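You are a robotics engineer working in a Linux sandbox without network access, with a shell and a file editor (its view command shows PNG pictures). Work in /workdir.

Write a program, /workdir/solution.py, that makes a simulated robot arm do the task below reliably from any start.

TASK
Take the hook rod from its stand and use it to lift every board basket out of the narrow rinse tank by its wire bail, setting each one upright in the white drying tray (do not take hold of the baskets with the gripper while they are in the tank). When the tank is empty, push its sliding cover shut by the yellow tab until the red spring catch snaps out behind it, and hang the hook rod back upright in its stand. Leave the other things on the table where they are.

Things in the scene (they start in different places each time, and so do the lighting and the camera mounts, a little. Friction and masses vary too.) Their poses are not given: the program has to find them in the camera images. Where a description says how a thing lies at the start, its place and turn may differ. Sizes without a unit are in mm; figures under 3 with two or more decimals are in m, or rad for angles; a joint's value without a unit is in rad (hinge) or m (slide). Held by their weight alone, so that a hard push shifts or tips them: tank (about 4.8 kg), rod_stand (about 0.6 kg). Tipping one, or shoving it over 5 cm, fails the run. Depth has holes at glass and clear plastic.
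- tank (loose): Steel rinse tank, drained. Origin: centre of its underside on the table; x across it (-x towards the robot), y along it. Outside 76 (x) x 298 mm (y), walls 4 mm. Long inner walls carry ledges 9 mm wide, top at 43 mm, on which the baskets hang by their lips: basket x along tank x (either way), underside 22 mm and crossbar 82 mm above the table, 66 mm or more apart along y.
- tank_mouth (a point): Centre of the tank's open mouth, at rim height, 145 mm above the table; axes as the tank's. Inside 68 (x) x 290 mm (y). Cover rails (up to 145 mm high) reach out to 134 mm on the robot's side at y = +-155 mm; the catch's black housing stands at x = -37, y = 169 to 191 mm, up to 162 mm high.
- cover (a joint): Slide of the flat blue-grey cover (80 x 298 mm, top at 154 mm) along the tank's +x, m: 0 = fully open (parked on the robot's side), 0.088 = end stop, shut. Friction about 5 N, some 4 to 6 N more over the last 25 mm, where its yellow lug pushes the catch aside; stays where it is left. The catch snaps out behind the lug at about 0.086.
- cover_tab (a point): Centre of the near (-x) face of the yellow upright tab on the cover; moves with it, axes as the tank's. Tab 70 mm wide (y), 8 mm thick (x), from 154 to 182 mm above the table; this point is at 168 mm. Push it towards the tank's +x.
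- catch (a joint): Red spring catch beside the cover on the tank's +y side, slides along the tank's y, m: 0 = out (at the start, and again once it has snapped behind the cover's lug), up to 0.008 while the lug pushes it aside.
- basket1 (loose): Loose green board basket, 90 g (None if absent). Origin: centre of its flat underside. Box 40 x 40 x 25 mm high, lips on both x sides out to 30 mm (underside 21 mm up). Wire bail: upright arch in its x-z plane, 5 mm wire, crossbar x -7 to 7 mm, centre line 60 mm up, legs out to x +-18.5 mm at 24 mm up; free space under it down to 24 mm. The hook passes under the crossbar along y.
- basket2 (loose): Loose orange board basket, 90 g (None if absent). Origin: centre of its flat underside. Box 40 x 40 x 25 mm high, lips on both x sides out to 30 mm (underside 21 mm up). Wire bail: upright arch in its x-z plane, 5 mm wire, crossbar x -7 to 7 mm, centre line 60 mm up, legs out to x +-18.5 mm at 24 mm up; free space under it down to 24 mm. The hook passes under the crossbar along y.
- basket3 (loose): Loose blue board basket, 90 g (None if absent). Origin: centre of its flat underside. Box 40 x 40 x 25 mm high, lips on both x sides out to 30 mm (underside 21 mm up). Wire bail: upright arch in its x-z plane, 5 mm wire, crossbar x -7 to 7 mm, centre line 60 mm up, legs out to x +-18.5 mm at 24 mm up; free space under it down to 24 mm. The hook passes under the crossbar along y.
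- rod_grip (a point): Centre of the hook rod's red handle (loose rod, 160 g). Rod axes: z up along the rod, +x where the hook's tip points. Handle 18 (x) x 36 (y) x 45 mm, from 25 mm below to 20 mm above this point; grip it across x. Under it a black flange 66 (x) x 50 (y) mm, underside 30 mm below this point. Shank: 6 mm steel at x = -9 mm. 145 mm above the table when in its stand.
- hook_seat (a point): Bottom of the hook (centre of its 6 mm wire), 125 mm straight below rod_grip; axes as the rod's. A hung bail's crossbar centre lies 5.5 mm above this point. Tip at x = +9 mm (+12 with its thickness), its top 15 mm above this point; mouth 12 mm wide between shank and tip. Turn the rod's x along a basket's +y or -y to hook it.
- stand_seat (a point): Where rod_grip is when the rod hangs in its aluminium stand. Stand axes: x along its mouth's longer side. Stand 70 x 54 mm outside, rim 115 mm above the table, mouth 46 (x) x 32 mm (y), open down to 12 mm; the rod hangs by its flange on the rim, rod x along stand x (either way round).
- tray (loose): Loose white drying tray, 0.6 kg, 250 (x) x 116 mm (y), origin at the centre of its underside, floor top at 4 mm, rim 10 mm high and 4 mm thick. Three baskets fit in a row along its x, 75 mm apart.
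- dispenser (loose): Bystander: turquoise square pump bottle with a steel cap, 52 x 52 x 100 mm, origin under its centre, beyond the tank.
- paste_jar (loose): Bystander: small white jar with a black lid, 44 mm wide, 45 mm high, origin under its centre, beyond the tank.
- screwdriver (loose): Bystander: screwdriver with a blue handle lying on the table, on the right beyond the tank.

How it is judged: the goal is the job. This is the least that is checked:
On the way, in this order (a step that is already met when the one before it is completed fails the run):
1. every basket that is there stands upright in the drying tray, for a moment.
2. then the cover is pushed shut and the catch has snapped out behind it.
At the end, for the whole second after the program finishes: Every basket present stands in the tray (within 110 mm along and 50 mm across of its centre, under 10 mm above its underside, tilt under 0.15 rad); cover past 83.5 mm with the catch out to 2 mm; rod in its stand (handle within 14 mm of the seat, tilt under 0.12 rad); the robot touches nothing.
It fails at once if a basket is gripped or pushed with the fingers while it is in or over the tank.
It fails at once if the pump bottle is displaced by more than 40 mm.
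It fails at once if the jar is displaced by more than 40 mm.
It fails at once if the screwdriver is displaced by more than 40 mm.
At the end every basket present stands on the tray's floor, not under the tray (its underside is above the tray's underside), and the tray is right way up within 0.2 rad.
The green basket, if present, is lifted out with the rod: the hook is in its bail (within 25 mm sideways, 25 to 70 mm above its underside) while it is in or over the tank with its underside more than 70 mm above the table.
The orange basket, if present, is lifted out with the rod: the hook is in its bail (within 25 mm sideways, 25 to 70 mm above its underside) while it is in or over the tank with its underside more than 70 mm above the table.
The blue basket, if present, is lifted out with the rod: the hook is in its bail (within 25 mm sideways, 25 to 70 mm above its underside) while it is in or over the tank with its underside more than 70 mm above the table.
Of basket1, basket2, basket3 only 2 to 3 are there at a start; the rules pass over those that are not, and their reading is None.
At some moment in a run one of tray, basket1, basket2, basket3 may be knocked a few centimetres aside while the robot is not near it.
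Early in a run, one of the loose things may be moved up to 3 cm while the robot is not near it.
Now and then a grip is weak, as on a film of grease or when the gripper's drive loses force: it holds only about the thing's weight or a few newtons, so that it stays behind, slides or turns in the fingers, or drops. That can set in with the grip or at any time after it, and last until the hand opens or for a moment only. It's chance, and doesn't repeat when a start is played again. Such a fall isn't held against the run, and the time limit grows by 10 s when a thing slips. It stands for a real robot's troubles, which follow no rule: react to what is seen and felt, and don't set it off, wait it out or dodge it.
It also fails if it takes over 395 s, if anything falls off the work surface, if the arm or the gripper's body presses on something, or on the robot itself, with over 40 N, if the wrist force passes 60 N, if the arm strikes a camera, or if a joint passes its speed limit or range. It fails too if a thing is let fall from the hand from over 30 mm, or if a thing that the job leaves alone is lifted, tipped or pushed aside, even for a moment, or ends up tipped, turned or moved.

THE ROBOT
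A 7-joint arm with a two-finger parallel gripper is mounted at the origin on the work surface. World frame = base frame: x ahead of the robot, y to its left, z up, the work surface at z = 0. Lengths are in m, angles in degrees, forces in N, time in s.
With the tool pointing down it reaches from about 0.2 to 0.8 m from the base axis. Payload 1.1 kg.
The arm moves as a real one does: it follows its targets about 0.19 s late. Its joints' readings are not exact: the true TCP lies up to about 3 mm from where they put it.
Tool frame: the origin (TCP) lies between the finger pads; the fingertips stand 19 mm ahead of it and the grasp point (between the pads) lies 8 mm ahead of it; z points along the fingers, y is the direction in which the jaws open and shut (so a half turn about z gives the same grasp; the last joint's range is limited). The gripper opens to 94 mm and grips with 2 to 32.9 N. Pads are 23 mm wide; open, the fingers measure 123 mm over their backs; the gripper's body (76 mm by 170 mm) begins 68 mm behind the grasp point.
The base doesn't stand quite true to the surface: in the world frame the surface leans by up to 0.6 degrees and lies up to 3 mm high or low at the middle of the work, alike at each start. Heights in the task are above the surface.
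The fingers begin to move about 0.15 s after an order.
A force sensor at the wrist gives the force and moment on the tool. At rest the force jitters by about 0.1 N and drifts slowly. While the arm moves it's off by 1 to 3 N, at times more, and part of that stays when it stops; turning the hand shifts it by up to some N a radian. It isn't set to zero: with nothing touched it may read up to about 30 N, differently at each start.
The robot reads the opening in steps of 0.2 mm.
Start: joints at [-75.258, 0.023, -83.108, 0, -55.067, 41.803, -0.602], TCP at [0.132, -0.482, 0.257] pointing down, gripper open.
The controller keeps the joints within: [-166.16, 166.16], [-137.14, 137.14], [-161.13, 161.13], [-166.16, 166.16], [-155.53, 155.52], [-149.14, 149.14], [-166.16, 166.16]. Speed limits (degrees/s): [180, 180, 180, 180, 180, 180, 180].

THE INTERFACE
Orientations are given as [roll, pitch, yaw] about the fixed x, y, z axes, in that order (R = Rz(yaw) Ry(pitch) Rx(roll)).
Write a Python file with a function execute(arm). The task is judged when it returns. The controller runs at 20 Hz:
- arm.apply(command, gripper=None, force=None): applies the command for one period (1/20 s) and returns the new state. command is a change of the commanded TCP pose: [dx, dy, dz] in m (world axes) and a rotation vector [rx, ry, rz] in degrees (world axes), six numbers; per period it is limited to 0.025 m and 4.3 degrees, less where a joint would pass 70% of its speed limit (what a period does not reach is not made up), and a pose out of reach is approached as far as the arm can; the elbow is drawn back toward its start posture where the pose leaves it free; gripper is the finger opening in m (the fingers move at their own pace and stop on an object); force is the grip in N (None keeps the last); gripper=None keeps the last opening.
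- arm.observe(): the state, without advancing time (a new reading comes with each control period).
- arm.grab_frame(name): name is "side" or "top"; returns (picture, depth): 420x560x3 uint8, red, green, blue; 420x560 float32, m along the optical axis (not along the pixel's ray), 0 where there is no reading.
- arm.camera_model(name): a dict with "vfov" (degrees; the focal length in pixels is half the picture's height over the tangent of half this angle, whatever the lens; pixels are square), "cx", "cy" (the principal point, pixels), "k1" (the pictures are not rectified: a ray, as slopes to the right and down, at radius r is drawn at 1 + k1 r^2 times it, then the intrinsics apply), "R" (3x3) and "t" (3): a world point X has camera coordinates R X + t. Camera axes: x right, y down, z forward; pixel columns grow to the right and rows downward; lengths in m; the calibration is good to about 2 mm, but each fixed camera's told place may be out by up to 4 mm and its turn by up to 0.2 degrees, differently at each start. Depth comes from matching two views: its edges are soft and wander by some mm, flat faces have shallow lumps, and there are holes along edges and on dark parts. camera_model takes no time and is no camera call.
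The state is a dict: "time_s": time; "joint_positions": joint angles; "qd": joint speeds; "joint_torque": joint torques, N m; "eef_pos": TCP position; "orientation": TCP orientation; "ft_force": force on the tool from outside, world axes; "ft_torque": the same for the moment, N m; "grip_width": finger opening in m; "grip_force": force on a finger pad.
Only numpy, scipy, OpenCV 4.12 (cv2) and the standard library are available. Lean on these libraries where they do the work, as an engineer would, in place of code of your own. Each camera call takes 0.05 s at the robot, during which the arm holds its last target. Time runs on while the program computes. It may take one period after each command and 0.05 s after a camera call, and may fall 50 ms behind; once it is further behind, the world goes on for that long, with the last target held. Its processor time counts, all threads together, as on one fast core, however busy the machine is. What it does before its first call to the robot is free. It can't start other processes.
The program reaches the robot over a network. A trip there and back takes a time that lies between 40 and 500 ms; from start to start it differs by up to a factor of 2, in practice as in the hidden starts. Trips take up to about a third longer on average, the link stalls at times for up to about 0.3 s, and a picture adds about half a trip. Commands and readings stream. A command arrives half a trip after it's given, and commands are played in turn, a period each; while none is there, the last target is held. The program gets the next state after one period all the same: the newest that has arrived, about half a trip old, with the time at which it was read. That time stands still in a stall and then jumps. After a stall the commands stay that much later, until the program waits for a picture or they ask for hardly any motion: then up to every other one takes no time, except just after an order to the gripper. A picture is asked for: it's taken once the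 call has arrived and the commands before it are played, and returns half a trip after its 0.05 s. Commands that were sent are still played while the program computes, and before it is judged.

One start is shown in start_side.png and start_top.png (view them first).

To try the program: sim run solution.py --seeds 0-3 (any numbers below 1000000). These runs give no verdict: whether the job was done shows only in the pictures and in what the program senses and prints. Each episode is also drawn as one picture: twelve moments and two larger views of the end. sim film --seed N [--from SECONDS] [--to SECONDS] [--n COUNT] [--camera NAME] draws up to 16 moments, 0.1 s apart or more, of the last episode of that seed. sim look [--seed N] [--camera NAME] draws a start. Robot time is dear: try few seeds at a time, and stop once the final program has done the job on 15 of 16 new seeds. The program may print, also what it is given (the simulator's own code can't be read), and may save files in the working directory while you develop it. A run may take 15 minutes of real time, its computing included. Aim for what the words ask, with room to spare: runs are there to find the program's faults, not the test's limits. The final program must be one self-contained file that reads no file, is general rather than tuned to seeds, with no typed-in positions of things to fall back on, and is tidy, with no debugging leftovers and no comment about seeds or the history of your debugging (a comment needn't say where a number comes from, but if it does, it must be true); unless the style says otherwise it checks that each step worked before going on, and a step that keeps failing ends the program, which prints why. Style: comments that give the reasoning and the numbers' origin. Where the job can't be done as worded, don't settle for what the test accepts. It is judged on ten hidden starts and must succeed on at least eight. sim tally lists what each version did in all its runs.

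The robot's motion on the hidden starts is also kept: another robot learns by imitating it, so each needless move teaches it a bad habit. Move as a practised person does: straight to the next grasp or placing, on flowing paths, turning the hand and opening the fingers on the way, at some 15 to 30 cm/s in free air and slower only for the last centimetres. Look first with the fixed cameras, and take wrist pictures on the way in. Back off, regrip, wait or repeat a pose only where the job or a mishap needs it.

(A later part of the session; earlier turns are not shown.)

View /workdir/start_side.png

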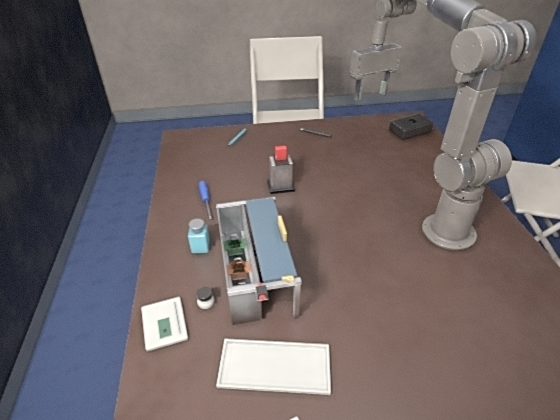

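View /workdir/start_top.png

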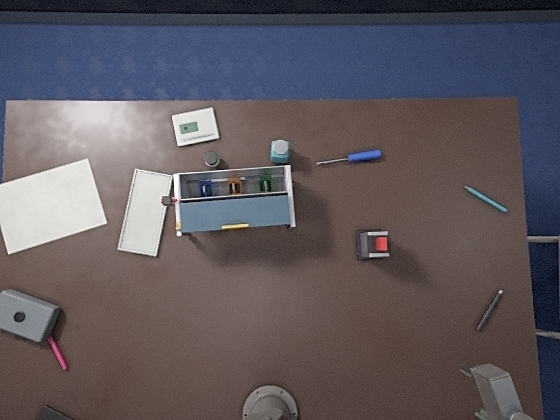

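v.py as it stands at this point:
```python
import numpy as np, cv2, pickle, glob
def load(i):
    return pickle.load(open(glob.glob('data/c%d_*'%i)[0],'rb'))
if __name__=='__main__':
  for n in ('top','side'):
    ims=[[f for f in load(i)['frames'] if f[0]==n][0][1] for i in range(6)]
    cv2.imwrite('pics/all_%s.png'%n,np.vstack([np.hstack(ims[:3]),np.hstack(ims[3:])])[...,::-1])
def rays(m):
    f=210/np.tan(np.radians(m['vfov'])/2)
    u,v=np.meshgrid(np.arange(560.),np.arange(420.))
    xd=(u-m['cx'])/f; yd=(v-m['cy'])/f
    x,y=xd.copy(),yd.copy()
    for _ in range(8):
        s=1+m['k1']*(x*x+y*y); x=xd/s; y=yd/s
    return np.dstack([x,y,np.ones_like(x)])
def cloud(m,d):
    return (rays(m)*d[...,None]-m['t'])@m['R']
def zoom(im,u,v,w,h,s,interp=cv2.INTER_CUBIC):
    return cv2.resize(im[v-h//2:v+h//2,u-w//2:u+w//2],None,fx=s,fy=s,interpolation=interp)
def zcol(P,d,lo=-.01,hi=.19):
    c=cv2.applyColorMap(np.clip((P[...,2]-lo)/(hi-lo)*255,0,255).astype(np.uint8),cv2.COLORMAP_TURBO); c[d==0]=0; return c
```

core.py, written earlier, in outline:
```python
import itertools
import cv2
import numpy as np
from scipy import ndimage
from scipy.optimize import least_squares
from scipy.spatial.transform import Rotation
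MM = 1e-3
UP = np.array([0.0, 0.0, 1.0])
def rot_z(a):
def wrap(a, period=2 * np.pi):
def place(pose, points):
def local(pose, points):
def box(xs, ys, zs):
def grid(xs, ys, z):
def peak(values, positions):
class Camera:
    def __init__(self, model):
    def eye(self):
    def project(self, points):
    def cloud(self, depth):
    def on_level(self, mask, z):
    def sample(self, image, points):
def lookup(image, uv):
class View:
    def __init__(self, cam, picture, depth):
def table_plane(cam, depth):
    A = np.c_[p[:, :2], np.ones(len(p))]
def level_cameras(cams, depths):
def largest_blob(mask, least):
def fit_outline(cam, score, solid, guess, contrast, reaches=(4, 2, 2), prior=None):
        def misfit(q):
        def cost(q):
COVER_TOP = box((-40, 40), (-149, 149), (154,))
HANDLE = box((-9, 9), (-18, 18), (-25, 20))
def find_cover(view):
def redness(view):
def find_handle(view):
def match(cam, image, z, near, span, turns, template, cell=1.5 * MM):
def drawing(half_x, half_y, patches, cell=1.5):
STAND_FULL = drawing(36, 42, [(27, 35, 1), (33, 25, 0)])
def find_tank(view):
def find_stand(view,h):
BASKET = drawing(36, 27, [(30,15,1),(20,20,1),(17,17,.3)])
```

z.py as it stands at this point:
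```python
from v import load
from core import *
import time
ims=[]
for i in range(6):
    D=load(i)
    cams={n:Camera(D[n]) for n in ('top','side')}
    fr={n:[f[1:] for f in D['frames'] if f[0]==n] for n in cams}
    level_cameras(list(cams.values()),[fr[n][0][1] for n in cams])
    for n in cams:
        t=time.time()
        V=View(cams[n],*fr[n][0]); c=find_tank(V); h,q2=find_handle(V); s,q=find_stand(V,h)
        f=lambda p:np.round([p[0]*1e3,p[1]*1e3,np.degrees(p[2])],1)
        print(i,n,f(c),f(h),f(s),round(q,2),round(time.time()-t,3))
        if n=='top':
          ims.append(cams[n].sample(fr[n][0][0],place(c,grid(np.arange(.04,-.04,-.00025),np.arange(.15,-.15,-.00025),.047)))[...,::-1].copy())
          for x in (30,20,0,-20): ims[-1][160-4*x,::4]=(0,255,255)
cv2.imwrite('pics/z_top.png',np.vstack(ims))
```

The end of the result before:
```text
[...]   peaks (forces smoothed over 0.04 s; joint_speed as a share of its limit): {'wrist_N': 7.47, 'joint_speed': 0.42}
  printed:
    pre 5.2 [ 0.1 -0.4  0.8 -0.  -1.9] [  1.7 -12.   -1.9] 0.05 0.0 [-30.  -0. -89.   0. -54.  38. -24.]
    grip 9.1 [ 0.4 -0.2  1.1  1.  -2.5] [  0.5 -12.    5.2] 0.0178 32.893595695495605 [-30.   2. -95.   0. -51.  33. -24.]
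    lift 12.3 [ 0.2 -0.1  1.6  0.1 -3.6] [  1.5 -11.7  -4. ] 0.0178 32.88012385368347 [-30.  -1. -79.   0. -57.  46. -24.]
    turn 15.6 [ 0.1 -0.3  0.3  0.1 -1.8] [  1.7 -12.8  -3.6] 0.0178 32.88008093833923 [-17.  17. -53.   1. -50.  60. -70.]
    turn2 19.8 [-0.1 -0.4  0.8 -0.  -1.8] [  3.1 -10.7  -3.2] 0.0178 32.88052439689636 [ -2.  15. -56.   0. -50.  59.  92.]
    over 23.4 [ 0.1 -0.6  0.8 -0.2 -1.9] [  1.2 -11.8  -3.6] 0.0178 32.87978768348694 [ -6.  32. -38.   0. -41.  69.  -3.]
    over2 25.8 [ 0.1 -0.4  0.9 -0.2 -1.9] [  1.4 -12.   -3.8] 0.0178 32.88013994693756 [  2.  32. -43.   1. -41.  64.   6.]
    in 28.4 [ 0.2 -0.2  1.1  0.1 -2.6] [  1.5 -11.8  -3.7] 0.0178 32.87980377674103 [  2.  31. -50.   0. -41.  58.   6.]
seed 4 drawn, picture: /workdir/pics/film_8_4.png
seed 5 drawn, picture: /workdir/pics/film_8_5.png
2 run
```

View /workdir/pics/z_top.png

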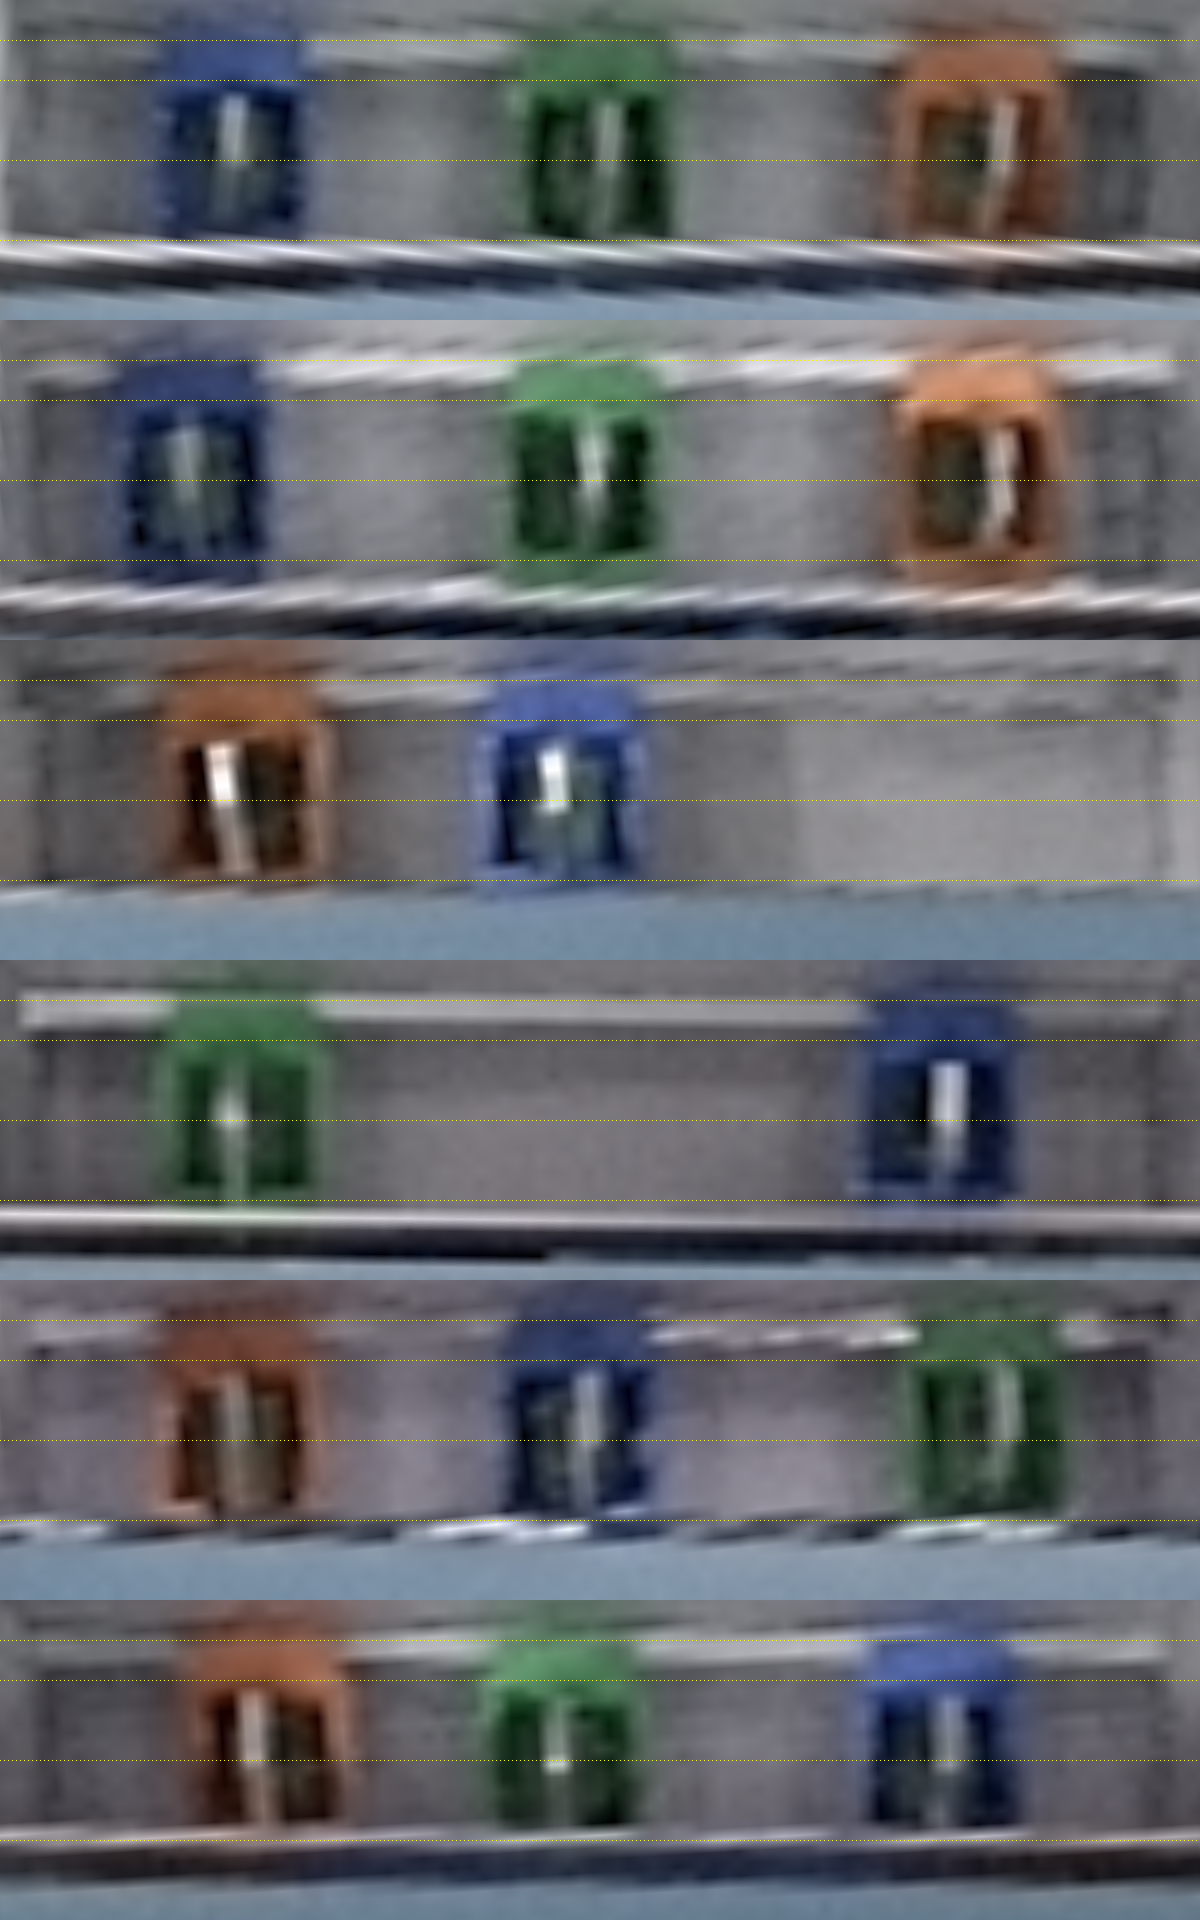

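```bash
cd /workdir; cat > z.py <<'E'
import pickle
from v import zoom
from core import *
D=pickle.load(open('data/e0.pkl','rb'))
cams={n:Camera(m) for n,m in D['models'].items()}
level_cameras(list(cams.values()),[D['first'][n][1] for n in cams])
r=[];t=[]
for tag,f,p,tg in D['shots']:
    u,v=cams['side'].project(p[:3]-[0,0,.04]).astype(int)
    r.append(zoom(f['side'][0][...,::-1],u,v,70,110,7)); t.append(f['top'][0][...,::-1])
cv2.imwrite('pics/z_side.png',np.vstack([np.hstack(r[:4]),np.hstack(r[4:])]))
cv2.imwrite('pics/z_top.png',np.vstack([np.hstack(t[:3]),np.hstack(t[3:6])]))
np.set_printoptions(suppress=True,linewidth=200)
for e in (1,0):
  D=pickle.load(open('data/e%d.pkl'%e,'rb'))
  for tg,p,s in D['log']:
    if 6.4+e<s['time_s']<11: print(round(s['time_s'],2),(tg[:3]*1e3).round(1),(p[:3]*1e3).round(1),s['ft_force'].round(1),s['ft_torque'].round(3),round(s['grip_width'],4),round(s['grip_force'],1))
E
python3 z.py
```

View /workdir/pics/z_side.png

View /workdir/pics/z_top.png

```text
7.42 [492.  343.8 151.7] [492.1 343.2 190.4] [-8.7 -0.9 -3.5] [-0.09   0.306  0.069] 0.05 0.0
7.47 [492.  343.8 149.5] [492.1 343.2 186.4] [-8.5 -0.9 -3.1] [-0.098  0.299  0.066] 0.05 0.0
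7.52 [492.  343.8 148.1] [492.1 343.2 182.5] [-9.4 -1.4 -3.1] [-0.086  0.31   0.082] 0.05 0.0
7.6 [492.  343.8 147.3] [492.1 343.1 175.9] [-8.5 -0.8 -2.5] [-0.094  0.304  0.068] 0.05 0.0
7.66 [492.  343.8 147.1] [492.2 343.1 171.3] [-8.4 -0.3 -2.9] [-0.073  0.295  0.079] 0.05 0.0
7.71 [492.  343.8 147. ] [492.2 343.1 167.4] [-7.7 -1.3 -2.4] [-0.094  0.289  0.058] 0.05 0.0
7.75 [492.  343.8 147. ] [492.2 343.1 164.1] [-8.3 -1.2 -3.3] [-0.077  0.292  0.071] 0.05 0.0
7.76 [492.  343.8 147. ] [492.2 343.1 163.5] [-7.9 -1.6 -3.1] [-0.084  0.288  0.082] 0.05 0.0
7.81 [492.  343.8 147. ] [492.2 343.  159.8] [-7.9 -1.5 -3.8] [-0.082  0.284  0.054] 0.05 0.0
7.86 [492.  343.8 147. ] [492.  343.2 156.5] [-8.2 -0.7 -3. ] [-0.068  0.304  0.061] 0.05 0.0
7.92 [492.  343.8 147. ] [491.7 343.4 152.9] [-8.6 -0.4 -3.4] [-0.07   0.3    0.068] 0.05 0.0
7.97 [492.  343.8 147. ] [491.6 343.5 150.9] [-8.9 -0.8 -3.9] [-0.064  0.296  0.062] 0.05 0.0
8.01 [492.  343.8 147. ] [491.6 343.6 150. ] [-8.6 -0.7 -3.3] [-0.071  0.303  0.073] 0.05 0.0
8.06 [492.  343.8 147. ] [491.6 343.6 149.1] [-8.3 -1.1 -3.4] [-0.087  0.29   0.068] 0.05 0.0
8.15 [492.  343.8 147. ] [491.8 343.7 148.4] [-8.7 -1.3 -3.3] [-0.081  0.3    0.07 ] 0.05 0.0
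8.2 [492.  343.8 147. ] [491.9 343.7 148.3] [-8.4 -1.1 -3.5] [-0.071  0.312  0.068] 0.05 0.0
8.22 [492.  343.8 147. ] [491.9 343.8 148.2] [-8.4 -0.9 -3.3] [-0.063  0.299  0.076] 0.0492 0.0
8.28 [492.  343.8 147. ] [491.9 343.8 148.2] [-8.4 -0.8 -3.3] [-0.083  0.293  0.055] 0.043 0.0
8.35 [492.  343.8 147. ] [491.9 343.8 148.1] [-8.6 -0.9 -3.4] [-0.066  0.295  0.066] 0.0296 0.0
8.4 [492.  343.8 147. ] [491.9 343.8 148.1] [-7.9 -0.7 -3.4] [-0.091  0.215  0.056] 0.0196 0.1
8.46 [492.  343.8 147. ] [491.9 343.9 148.1] [-8.5 -1.4 -2.8] [-0.152  0.245  0.061] 0.0178 32.9
8.51 [492.  343.8 147. ] [491.9 343.9 148.1] [-8.4 -1.  -2.8] [-0.116  0.284  0.07 ] 0.0178 32.9
8.55 [492.  343.8 147. ] [491.9 343.9 148.1] [-8.5 -1.1 -2.8] [-0.11   0.291  0.057] 0.0178 32.9
8.6 [492.  343.8 147. ] [491.9 343.9 148.1] [-8.5 -1.2 -2.8] [-0.101  0.266  0.063] 0.0178 32.9
8.65 [492.  343.8 147. ] [491.9 343.9 148.1] [-8.3 -1.1 -3. ] [-0.085  0.29   0.044] 0.018 7.8
8.71 [492.  343.8 147. ] [491.9 343.9 148.1] [-8.4 -1.2 -3. ] [-0.084  0.265  0.057] 0.018 3.7
8.76 [492.  343.8 147. ] [491.9 343.9 148.1] [-8.4 -1.3 -3. ] [-0.094  0.285  0.051] 0.018 3.5
8.8 [492.  343.8 147. ] [491.9 343.9 148.1] [-8.2 -1.2 -3. ] [-0.107  0.258  0.069] 0.018 3.5
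8.85 [492.  343.8 147. ] [491.8 343.9 148.1] [-8.4 -1.1 -3. ] [-0.097  0.271  0.075] 0.018 3.5
9.84 [492.  343.8 147. ] [491.9 344.  147.4] [-8.6 -1.1 -2.7] [-0.053  0.308  0.059] 0.018 3.5
9.89 [492.  343.8 147.1] [492.  343.9 147.3] [-8.6 -1.1 -2.7] [-0.052  0.309  0.058] 0.018 3.5
9.93 [492.  343.8 147.8] [492.  343.9 147.3] [-8.5 -1.  -2.7] [-0.057  0.299  0.049] 0.018 3.5
9.98 [492.  343.8 149.4] [491.9 343.9 147.3] [-8.5 -1.3 -2.7] [-0.071  0.301  0.06 ] 0.018 3.5
10.05 [492.  343.8 152.4] [491.9 344.  147.4] [-8.7 -1.1 -2.6] [-0.038  0.299  0.071] 0.018 3.5
10.1 [492.  343.8 156.9] [491.9 344.  147.3] [-8.5 -1.1 -2.7] [-0.052  0.298  0.067] 0.018 3.5
10.15 [492.  343.8 162.8] [491.9 343.9 147.3] [-8.7 -1.1 -2.8] [-0.036  0.305  0.078] 0.018 3.5
10.2 [492.  343.8 169.6] [491.9 344.  147.3] [-8.6 -1.  -2.8] [-0.047  0.299  0.068] 0.018 3.5
10.25 [492.  343.8 177. ] [491.9 344.  147.3] [-8.6 -1.1 -2.7] [-0.061  0.292  0.064] 0.018 3.5
10.3 [492.  343.8 184.5] [491.9 344.  147.4] [-8.6 -1.1 -2.8] [-0.056  0.306  0.06 ] 0.018 3.5
10.35 [492.  343.8 192. ] [492.  343.9 147.3] [-8.5 -1.1 -2.8] [-0.048  0.305  0.066] 0.018 3.5
10.38 [492.  343.8 199.5] [491.9 343.9 147.3] [-8.2 -0.6 -3. ] [0.026 0.232 0.062] 0.018 3.5
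10.43 [492.  343.8 207. ] [491.4 343.6 147.2] [-8.4 -0.6 -3.3] [0.032 0.245 0.04 ] 0.018 3.5
10.47 [492.  343.8 214.5] [489.9 342.6 147.2] [-8.7 -1.1 -4. ] [0.004 0.247 0.067] 0.018 3.5
10.49 [492.  343.8 222. ] [489.5 342.3 147.5] [-9.3 -1.5 -4.1] [-0.021  0.305  0.049] 0.018 3.5
10.51 [492.  343.8 229.5] [489.1 342.  148. ] [-9.3 -1.3 -4.8] [-0.023  0.317  0.069] 0.018 3.5
10.56 [492.  343.8 237. ] [488.6 341.7 150.8] [-8.4 -1.4 -5.3] [-0.013  0.314  0.061] 0.018 3.5
10.63 [492.  343.8 244.5] [489.1 342.1 159.7] [-9.7 -2.3 -4.8] [-0.113  0.305  0.067] 0.018 3.5
10.68 [492.  343.8 252. ] [489.9 342.7 167.8] [-9.5 -1.9 -3.3] [-0.111  0.299  0.068] 0.018 3.5
10.79 [492.  343.8 259.5] [491.2 343.8 186.8] [-8.3 -2.1 -4.1] [-0.122  0.282  0.063] 0.0178 3.3
10.84 [492.  343.8 267. ] [491.5 344.1 195.3] [-8.7 -1.9 -3.6] [-0.091  0.309  0.059] 0.0064 0.0
10.89 [492.  343.8 274.4] [491.7 344.3 203.5] [-9.4 -1.  -3.1] [-0.073  0.303  0.071] 0.0022 0.0
10.94 [492.  343.8 281.5] [491.7 344.3 211.3] [-8.1 -0.9 -3. ] [-0.091  0.298  0.063] 0.0008 0.0
10.96 [492.  343.8 287.7] [491.7 344.4 213.9] [-7.8 -1.5 -2.9] [-0.088  0.283  0.067] 0.0006 0.0
6.41 [ 428.4 -238.2  147.3] [ 428.1 -238.5  189.2] [  1.5 -11.8  -2.2] [-0.655 -0.019 -0.177] 0.05 0.0
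6.46 [ 428.4 -238.2  147.1] [ 428.3 -238.6  186.5] [  1.8 -11.7  -2.3] [-0.65  -0.047 -0.173] 0.05 0.0
6.49 [ 428.4 -238.2  147. ] [ 428.5 -238.7  184.6] [  2.1 -12.1  -2.3] [-0.671 -0.068 -0.167] 0.05 0.0
6.53 [ 428.4 -238.2  147. ] [ 428.6 -238.8  182. ] [  1.9 -11.8  -2.8] [-0.67  -0.052 -0.182] 0.05 0.0
6.58 [ 428.4 -238.2  147. ] [ 428.6 -238.8  178.4] [  1.7 -12.1  -2.1] [-0.694 -0.043 -0.199] 0.05 0.0
6.63 [ 428.4 -238.2  147. ] [ 428.5 -238.8  174.6] [  1.9 -11.7  -2.1] [-0.687 -0.039 -0.185] 0.05 0.0
6.72 [ 428.4 -238.2  147. ] [ 428.4 -238.8  167.3] [  1.1 -12.6  -1.1] [-0.694 -0.057 -0.197] 0.05 0.0
6.78 [ 428.4 -238.2  147. ] [ 428.4 -238.8  163.4] [  0.6 -12.2  -2.5] [-0.677 -0.056 -0.192] 0.05 0.0
6.83 [ 428.4 -238.2  147. ] [ 428.3 -238.8  159.8] [  1.2 -12.   -2.7] [-0.673 -0.06  -0.194] 0.05 0.0
6.86 [ 428.4 -238.2  147. ] [ 428.2 -238.8  157.5] [  1.6 -11.   -3.2] [-0.649 -0.036 -0.184] 0.05 0.0
6.91 [ 428.4 -238.2  147. ] [ 428.2 -238.7  154.5] [  1.6 -11.5  -2.7] [-0.65  -0.029 -0.176] 0.05 0.0
6.96 [ 428.4 -238.2  147. ] [ 428.2 -238.5  152.1] [  1.7 -11.5  -2.7] [-0.657 -0.054 -0.174] 0.05 0.0
7.02 [ 428.4 -238.2  147. ] [ 428.4 -238.2  150.2] [  1.7 -11.8  -2.6] [-0.657 -0.028 -0.208] 0.05 0.0
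7.07 [ 428.4 -238.2  147. ] [ 428.5 -238.2  149.2] [  1.2 -11.9  -2.3] [-0.658 -0.021 -0.198] 0.05 0.0
7.12 [ 428.4 -238.2  147. ] [ 428.6 -238.2  148.6] [  1.1 -12.2  -2.2] [-0.672 -0.03  -0.191] 0.05 0.0
7.17 [ 428.4 -238.2  147. ] [ 428.7 -238.3  148.4] [  1.  -11.9  -2.1] [-0.671 -0.029 -0.194] 0.0498 0.0
7.22 [ 428.4 -238.2  147. ] [ 428.7 -238.3  148.2] [  1.3 -12.2  -2.2] [-0.677 -0.032 -0.199] 0.0444 0.0
7.27 [ 428.4 -238.2  147. ] [ 428.8 -238.3  148.2] [  1.5 -12.3  -2.1] [-0.685 -0.03  -0.208] 0.0358 0.0
7.32 [ 428.4 -238.2  147. ] [ 428.8 -238.3  148.2] [  1.2 -12.   -2. ] [-0.675 -0.021 -0.202] 0.0262 0.0
7.34 [ 428.4 -238.2  147. ] [ 428.8 -238.3  148.1] [  1.1 -12.   -2.2] [-0.68  -0.027 -0.212] 0.0212 0.0
7.38 [ 428.4 -238.2  147. ] [ 428.8 -238.3  148.1] [  1.5 -12.2  -1.9] [-0.643 -0.01  -0.186] 0.0178 32.9
7.42 [ 428.4 -238.2  147. ] [ 428.8 -238.4  148.1] [  1.2 -12.3  -1. ] [-0.627 -0.031 -0.195] 0.0178 32.9
7.47 [ 428.4 -238.2  147. ] [ 428.8 -238.3  148.1] [  1.3 -12.3  -1.3] [-0.628 -0.016 -0.188] 0.0178 32.9
7.58 [ 428.4 -238.2  147. ] [ 428.8 -238.4  148.1] [  1.2 -12.2  -1.2] [-0.637 -0.023 -0.192] 0.0178 32.9
7.63 [ 428.4 -238.2  147. ] [ 428.8 -238.4  148.1] [  1.2 -12.2  -1.1] [-0.633 -0.01  -0.184] 0.0178 32.9
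7.68 [ 428.4 -238.2  147. ] [ 428.8 -238.3  148.1] [  1.1 -12.2  -1.2] [-0.642 -0.001 -0.201] 0.0178 32.9
9.18 [ 428.4 -238.2  147. ] [ 428.8 -238.4  148.1] [  0.5 -11.9   5.1] [-0.497  0.134 -0.201] 0.0178 32.9
9.22 [ 428.4 -238.2  147.1] [ 428.8 -238.4  148.1] [  0.5 -11.8   5.2] [-0.517  0.134 -0.185] 0.0178 32.9
9.27 [ 428.4 -238.2  147.8] [ 428.8 -238.4  148.1] [  0.5 -11.9   5.3] [-0.511  0.129 -0.183] 0.0178 32.9
9.28 [ 428.4 -238.2  149.4] [ 428.8 -238.4  148.1] [  0.5 -12.    5.2] [-0.505  0.134 -0.175] 0.0178 32.9
9.28 [ 428.4 -238.2  152.4] [ 428.8 -238.4  148.1] [  0.5 -12.    5.2] [-0.505  0.134 -0.175] 0.0178 32.9
9.39 [ 428.4 -238.2  156.9] [ 428.8 -238.4  148.1] [  0.5 -12.1   5.4] [-0.508  0.136 -0.182] 0.0178 32.9
9.43 [ 428.4 -238.2  162.8] [ 428.8 -238.4  148.1] [  0.5 -12.    5.3] [-0.496  0.136 -0.174] 0.0178 32.9
9.48 [ 428.4 -238.2  169.6] [ 428.8 -238.4  148.1] [  0.4 -12.    5.3] [-0.514  0.131 -0.188] 0.0178 32.9
9.53 [ 428.4 -238.2  177. ] [ 428.8 -238.4  148.1] [  0.4 -12.    5.4] [-0.504  0.144 -0.182] 0.0178 32.9
9.61 [ 428.4 -238.2  184.5] [ 428.8 -238.4  148.1] [  0.4 -11.9   5.4] [-0.521  0.124 -0.184] 0.0178 32.9
9.66 [ 428.4 -238.2  192. ] [ 428.8 -238.4  148.1] [  0.4 -12.    5.4] [-0.515  0.129 -0.18 ] 0.0178 32.9
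9.71 [ 428.4 -238.2  199.5] [ 428.8 -238.4  148.1] [  0.5 -11.9   5.3] [-0.506  0.128 -0.185] 0.0178 32.9
9.78 [ 428.4 -238.2  207. ] [ 428.8 -238.4  148.1] [  0.3 -12.    5.3] [-0.503  0.136 -0.184] 0.0178 32.9
9.82 [ 428.4 -238.2  214.5] [ 428.8 -238.4  148.1] [  0.4 -11.9   5.4] [-0.507  0.14  -0.179] 0.0178 32.9
9.88 [ 428.4 -238.2  222. ] [ 428.8 -238.4  148.1] [  0.9 -12.2   4.9] [-0.549  0.037 -0.189] 0.0178 32.9
9.93 [ 428.4 -238.2  229.5] [ 428.6 -238.2  148.1] [  2.8 -12.7   3.4] [-0.704 -0.334 -0.182] 0.0178 32.9
9.98 [ 428.4 -238.2  237. ] [ 427.4 -237.6  148.3] [  1.6 -11.9  -4.3] [-0.674 -0.05  -0.171] 0.0178 32.9
10.03 [ 428.4 -238.2  244.5] [ 425.9 -236.7  150. ] [  0.9 -12.   -4. ] [-0.674 -0.027 -0.177] 0.0178 32.9
10.07 [ 428.4 -238.2  252. ] [ 425.3 -236.3  153.4] [  0.9 -11.9  -4.7] [-0.645 -0.003 -0.17 ] 0.0178 32.9
10.11 [ 428.4 -238.2  259.5] [ 425.4 -236.3  157.6] [  2.  -11.5  -4.2] [-0.649 -0.031 -0.163] 0.0178 32.9
10.16 [ 428.4 -238.2  267. ] [ 426.3 -236.8  165.6] [  1.  -11.5  -3.7] [-0.646 -0.043 -0.164] 0.0178 32.9
10.21 [ 428.4 -238.2  274.4] [ 427.4 -237.4  174.7] [  1.7 -11.8  -3.7] [-0.677 -0.053 -0.182] 0.0178 32.9
10.27 [ 428.4 -238.2  281.5] [ 428.4 -237.9  185.4] [  1.3 -12.6  -4.6] [-0.682 -0.064 -0.184] 0.0178 32.9
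10.32 [ 428.4 -238.2  287.7] [ 428.8 -238.1  194.2] [  1.  -10.8  -3.5] [-0.663 -0.048 -0.186] 0.0178 32.9
10.37 [ 428.4 -238.2  292.8] [ 429.  -238.1  202.6] [  0.6 -12.   -3.2] [-0.655 -0.04  -0.178] 0.0178 32.9
10.42 [ 428.4 -238.2  296.4] [ 429.1 -238.1  210.6] [  1.5 -11.   -3.6] [-0.65  -0.03  -0.184] 0.0178 32.9
10.47 [ 428.4 -238.2  298.5] [ 429.1 -238.1  219.7] [  1.8 -11.5  -3.8] [-0.646 -0.059 -0.176] 0.0178 32.9
10.53 [ 428.4 -238.2  299.6] [ 429.1 -238.1  227.4] [  0.7 -11.8  -3.4] [-0.659 -0.02  -0.201] 0.0178 32.9
10.57 [ 428.4 -238.2  299.9] [ 429.1 -238.   235.1] [  1.4 -11.9  -4.1] [-0.673 -0.042 -0.177] 0.0178 32.9
10.59 [ 428.4 -238.2  300. ] [ 429.1 -238.   237.6] [  1.3 -12.   -3.5] [-0.661 -0.026 -0.184] 0.0178 32.9
10.64 [ 428.4 -238.2  300. ] [ 429.1 -238.   245.2] [  1.8 -10.8  -4.2] [-0.68  -0.02  -0.199] 0.0178 32.9
10.69 [ 428.4 -238.2  300. ] [ 429.2 -238.   252.7] [  0.6 -11.6  -4.3] [-0.673 -0.046 -0.185] 0.0178 32.9
10.74 [ 428.4 -238.2  300. ] [ 429.2 -237.9  260.3] [  1.8 -10.7  -3.9] [-0.668 -0.029 -0.172] 0.0178 32.9
10.76 [ 428.4 -238.2  300. ] [ 429.2 -237.9  262.8] [  2.2 -10.7  -4.2] [-0.66  -0.016 -0.175] 0.0178 32.9
10.81 [ 428.4 -238.2  300. ] [ 429.2 -237.9  270.1] [  2.3 -11.1  -4.4] [-0.646 -0.043 -0.205] 0.0178 32.9
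```

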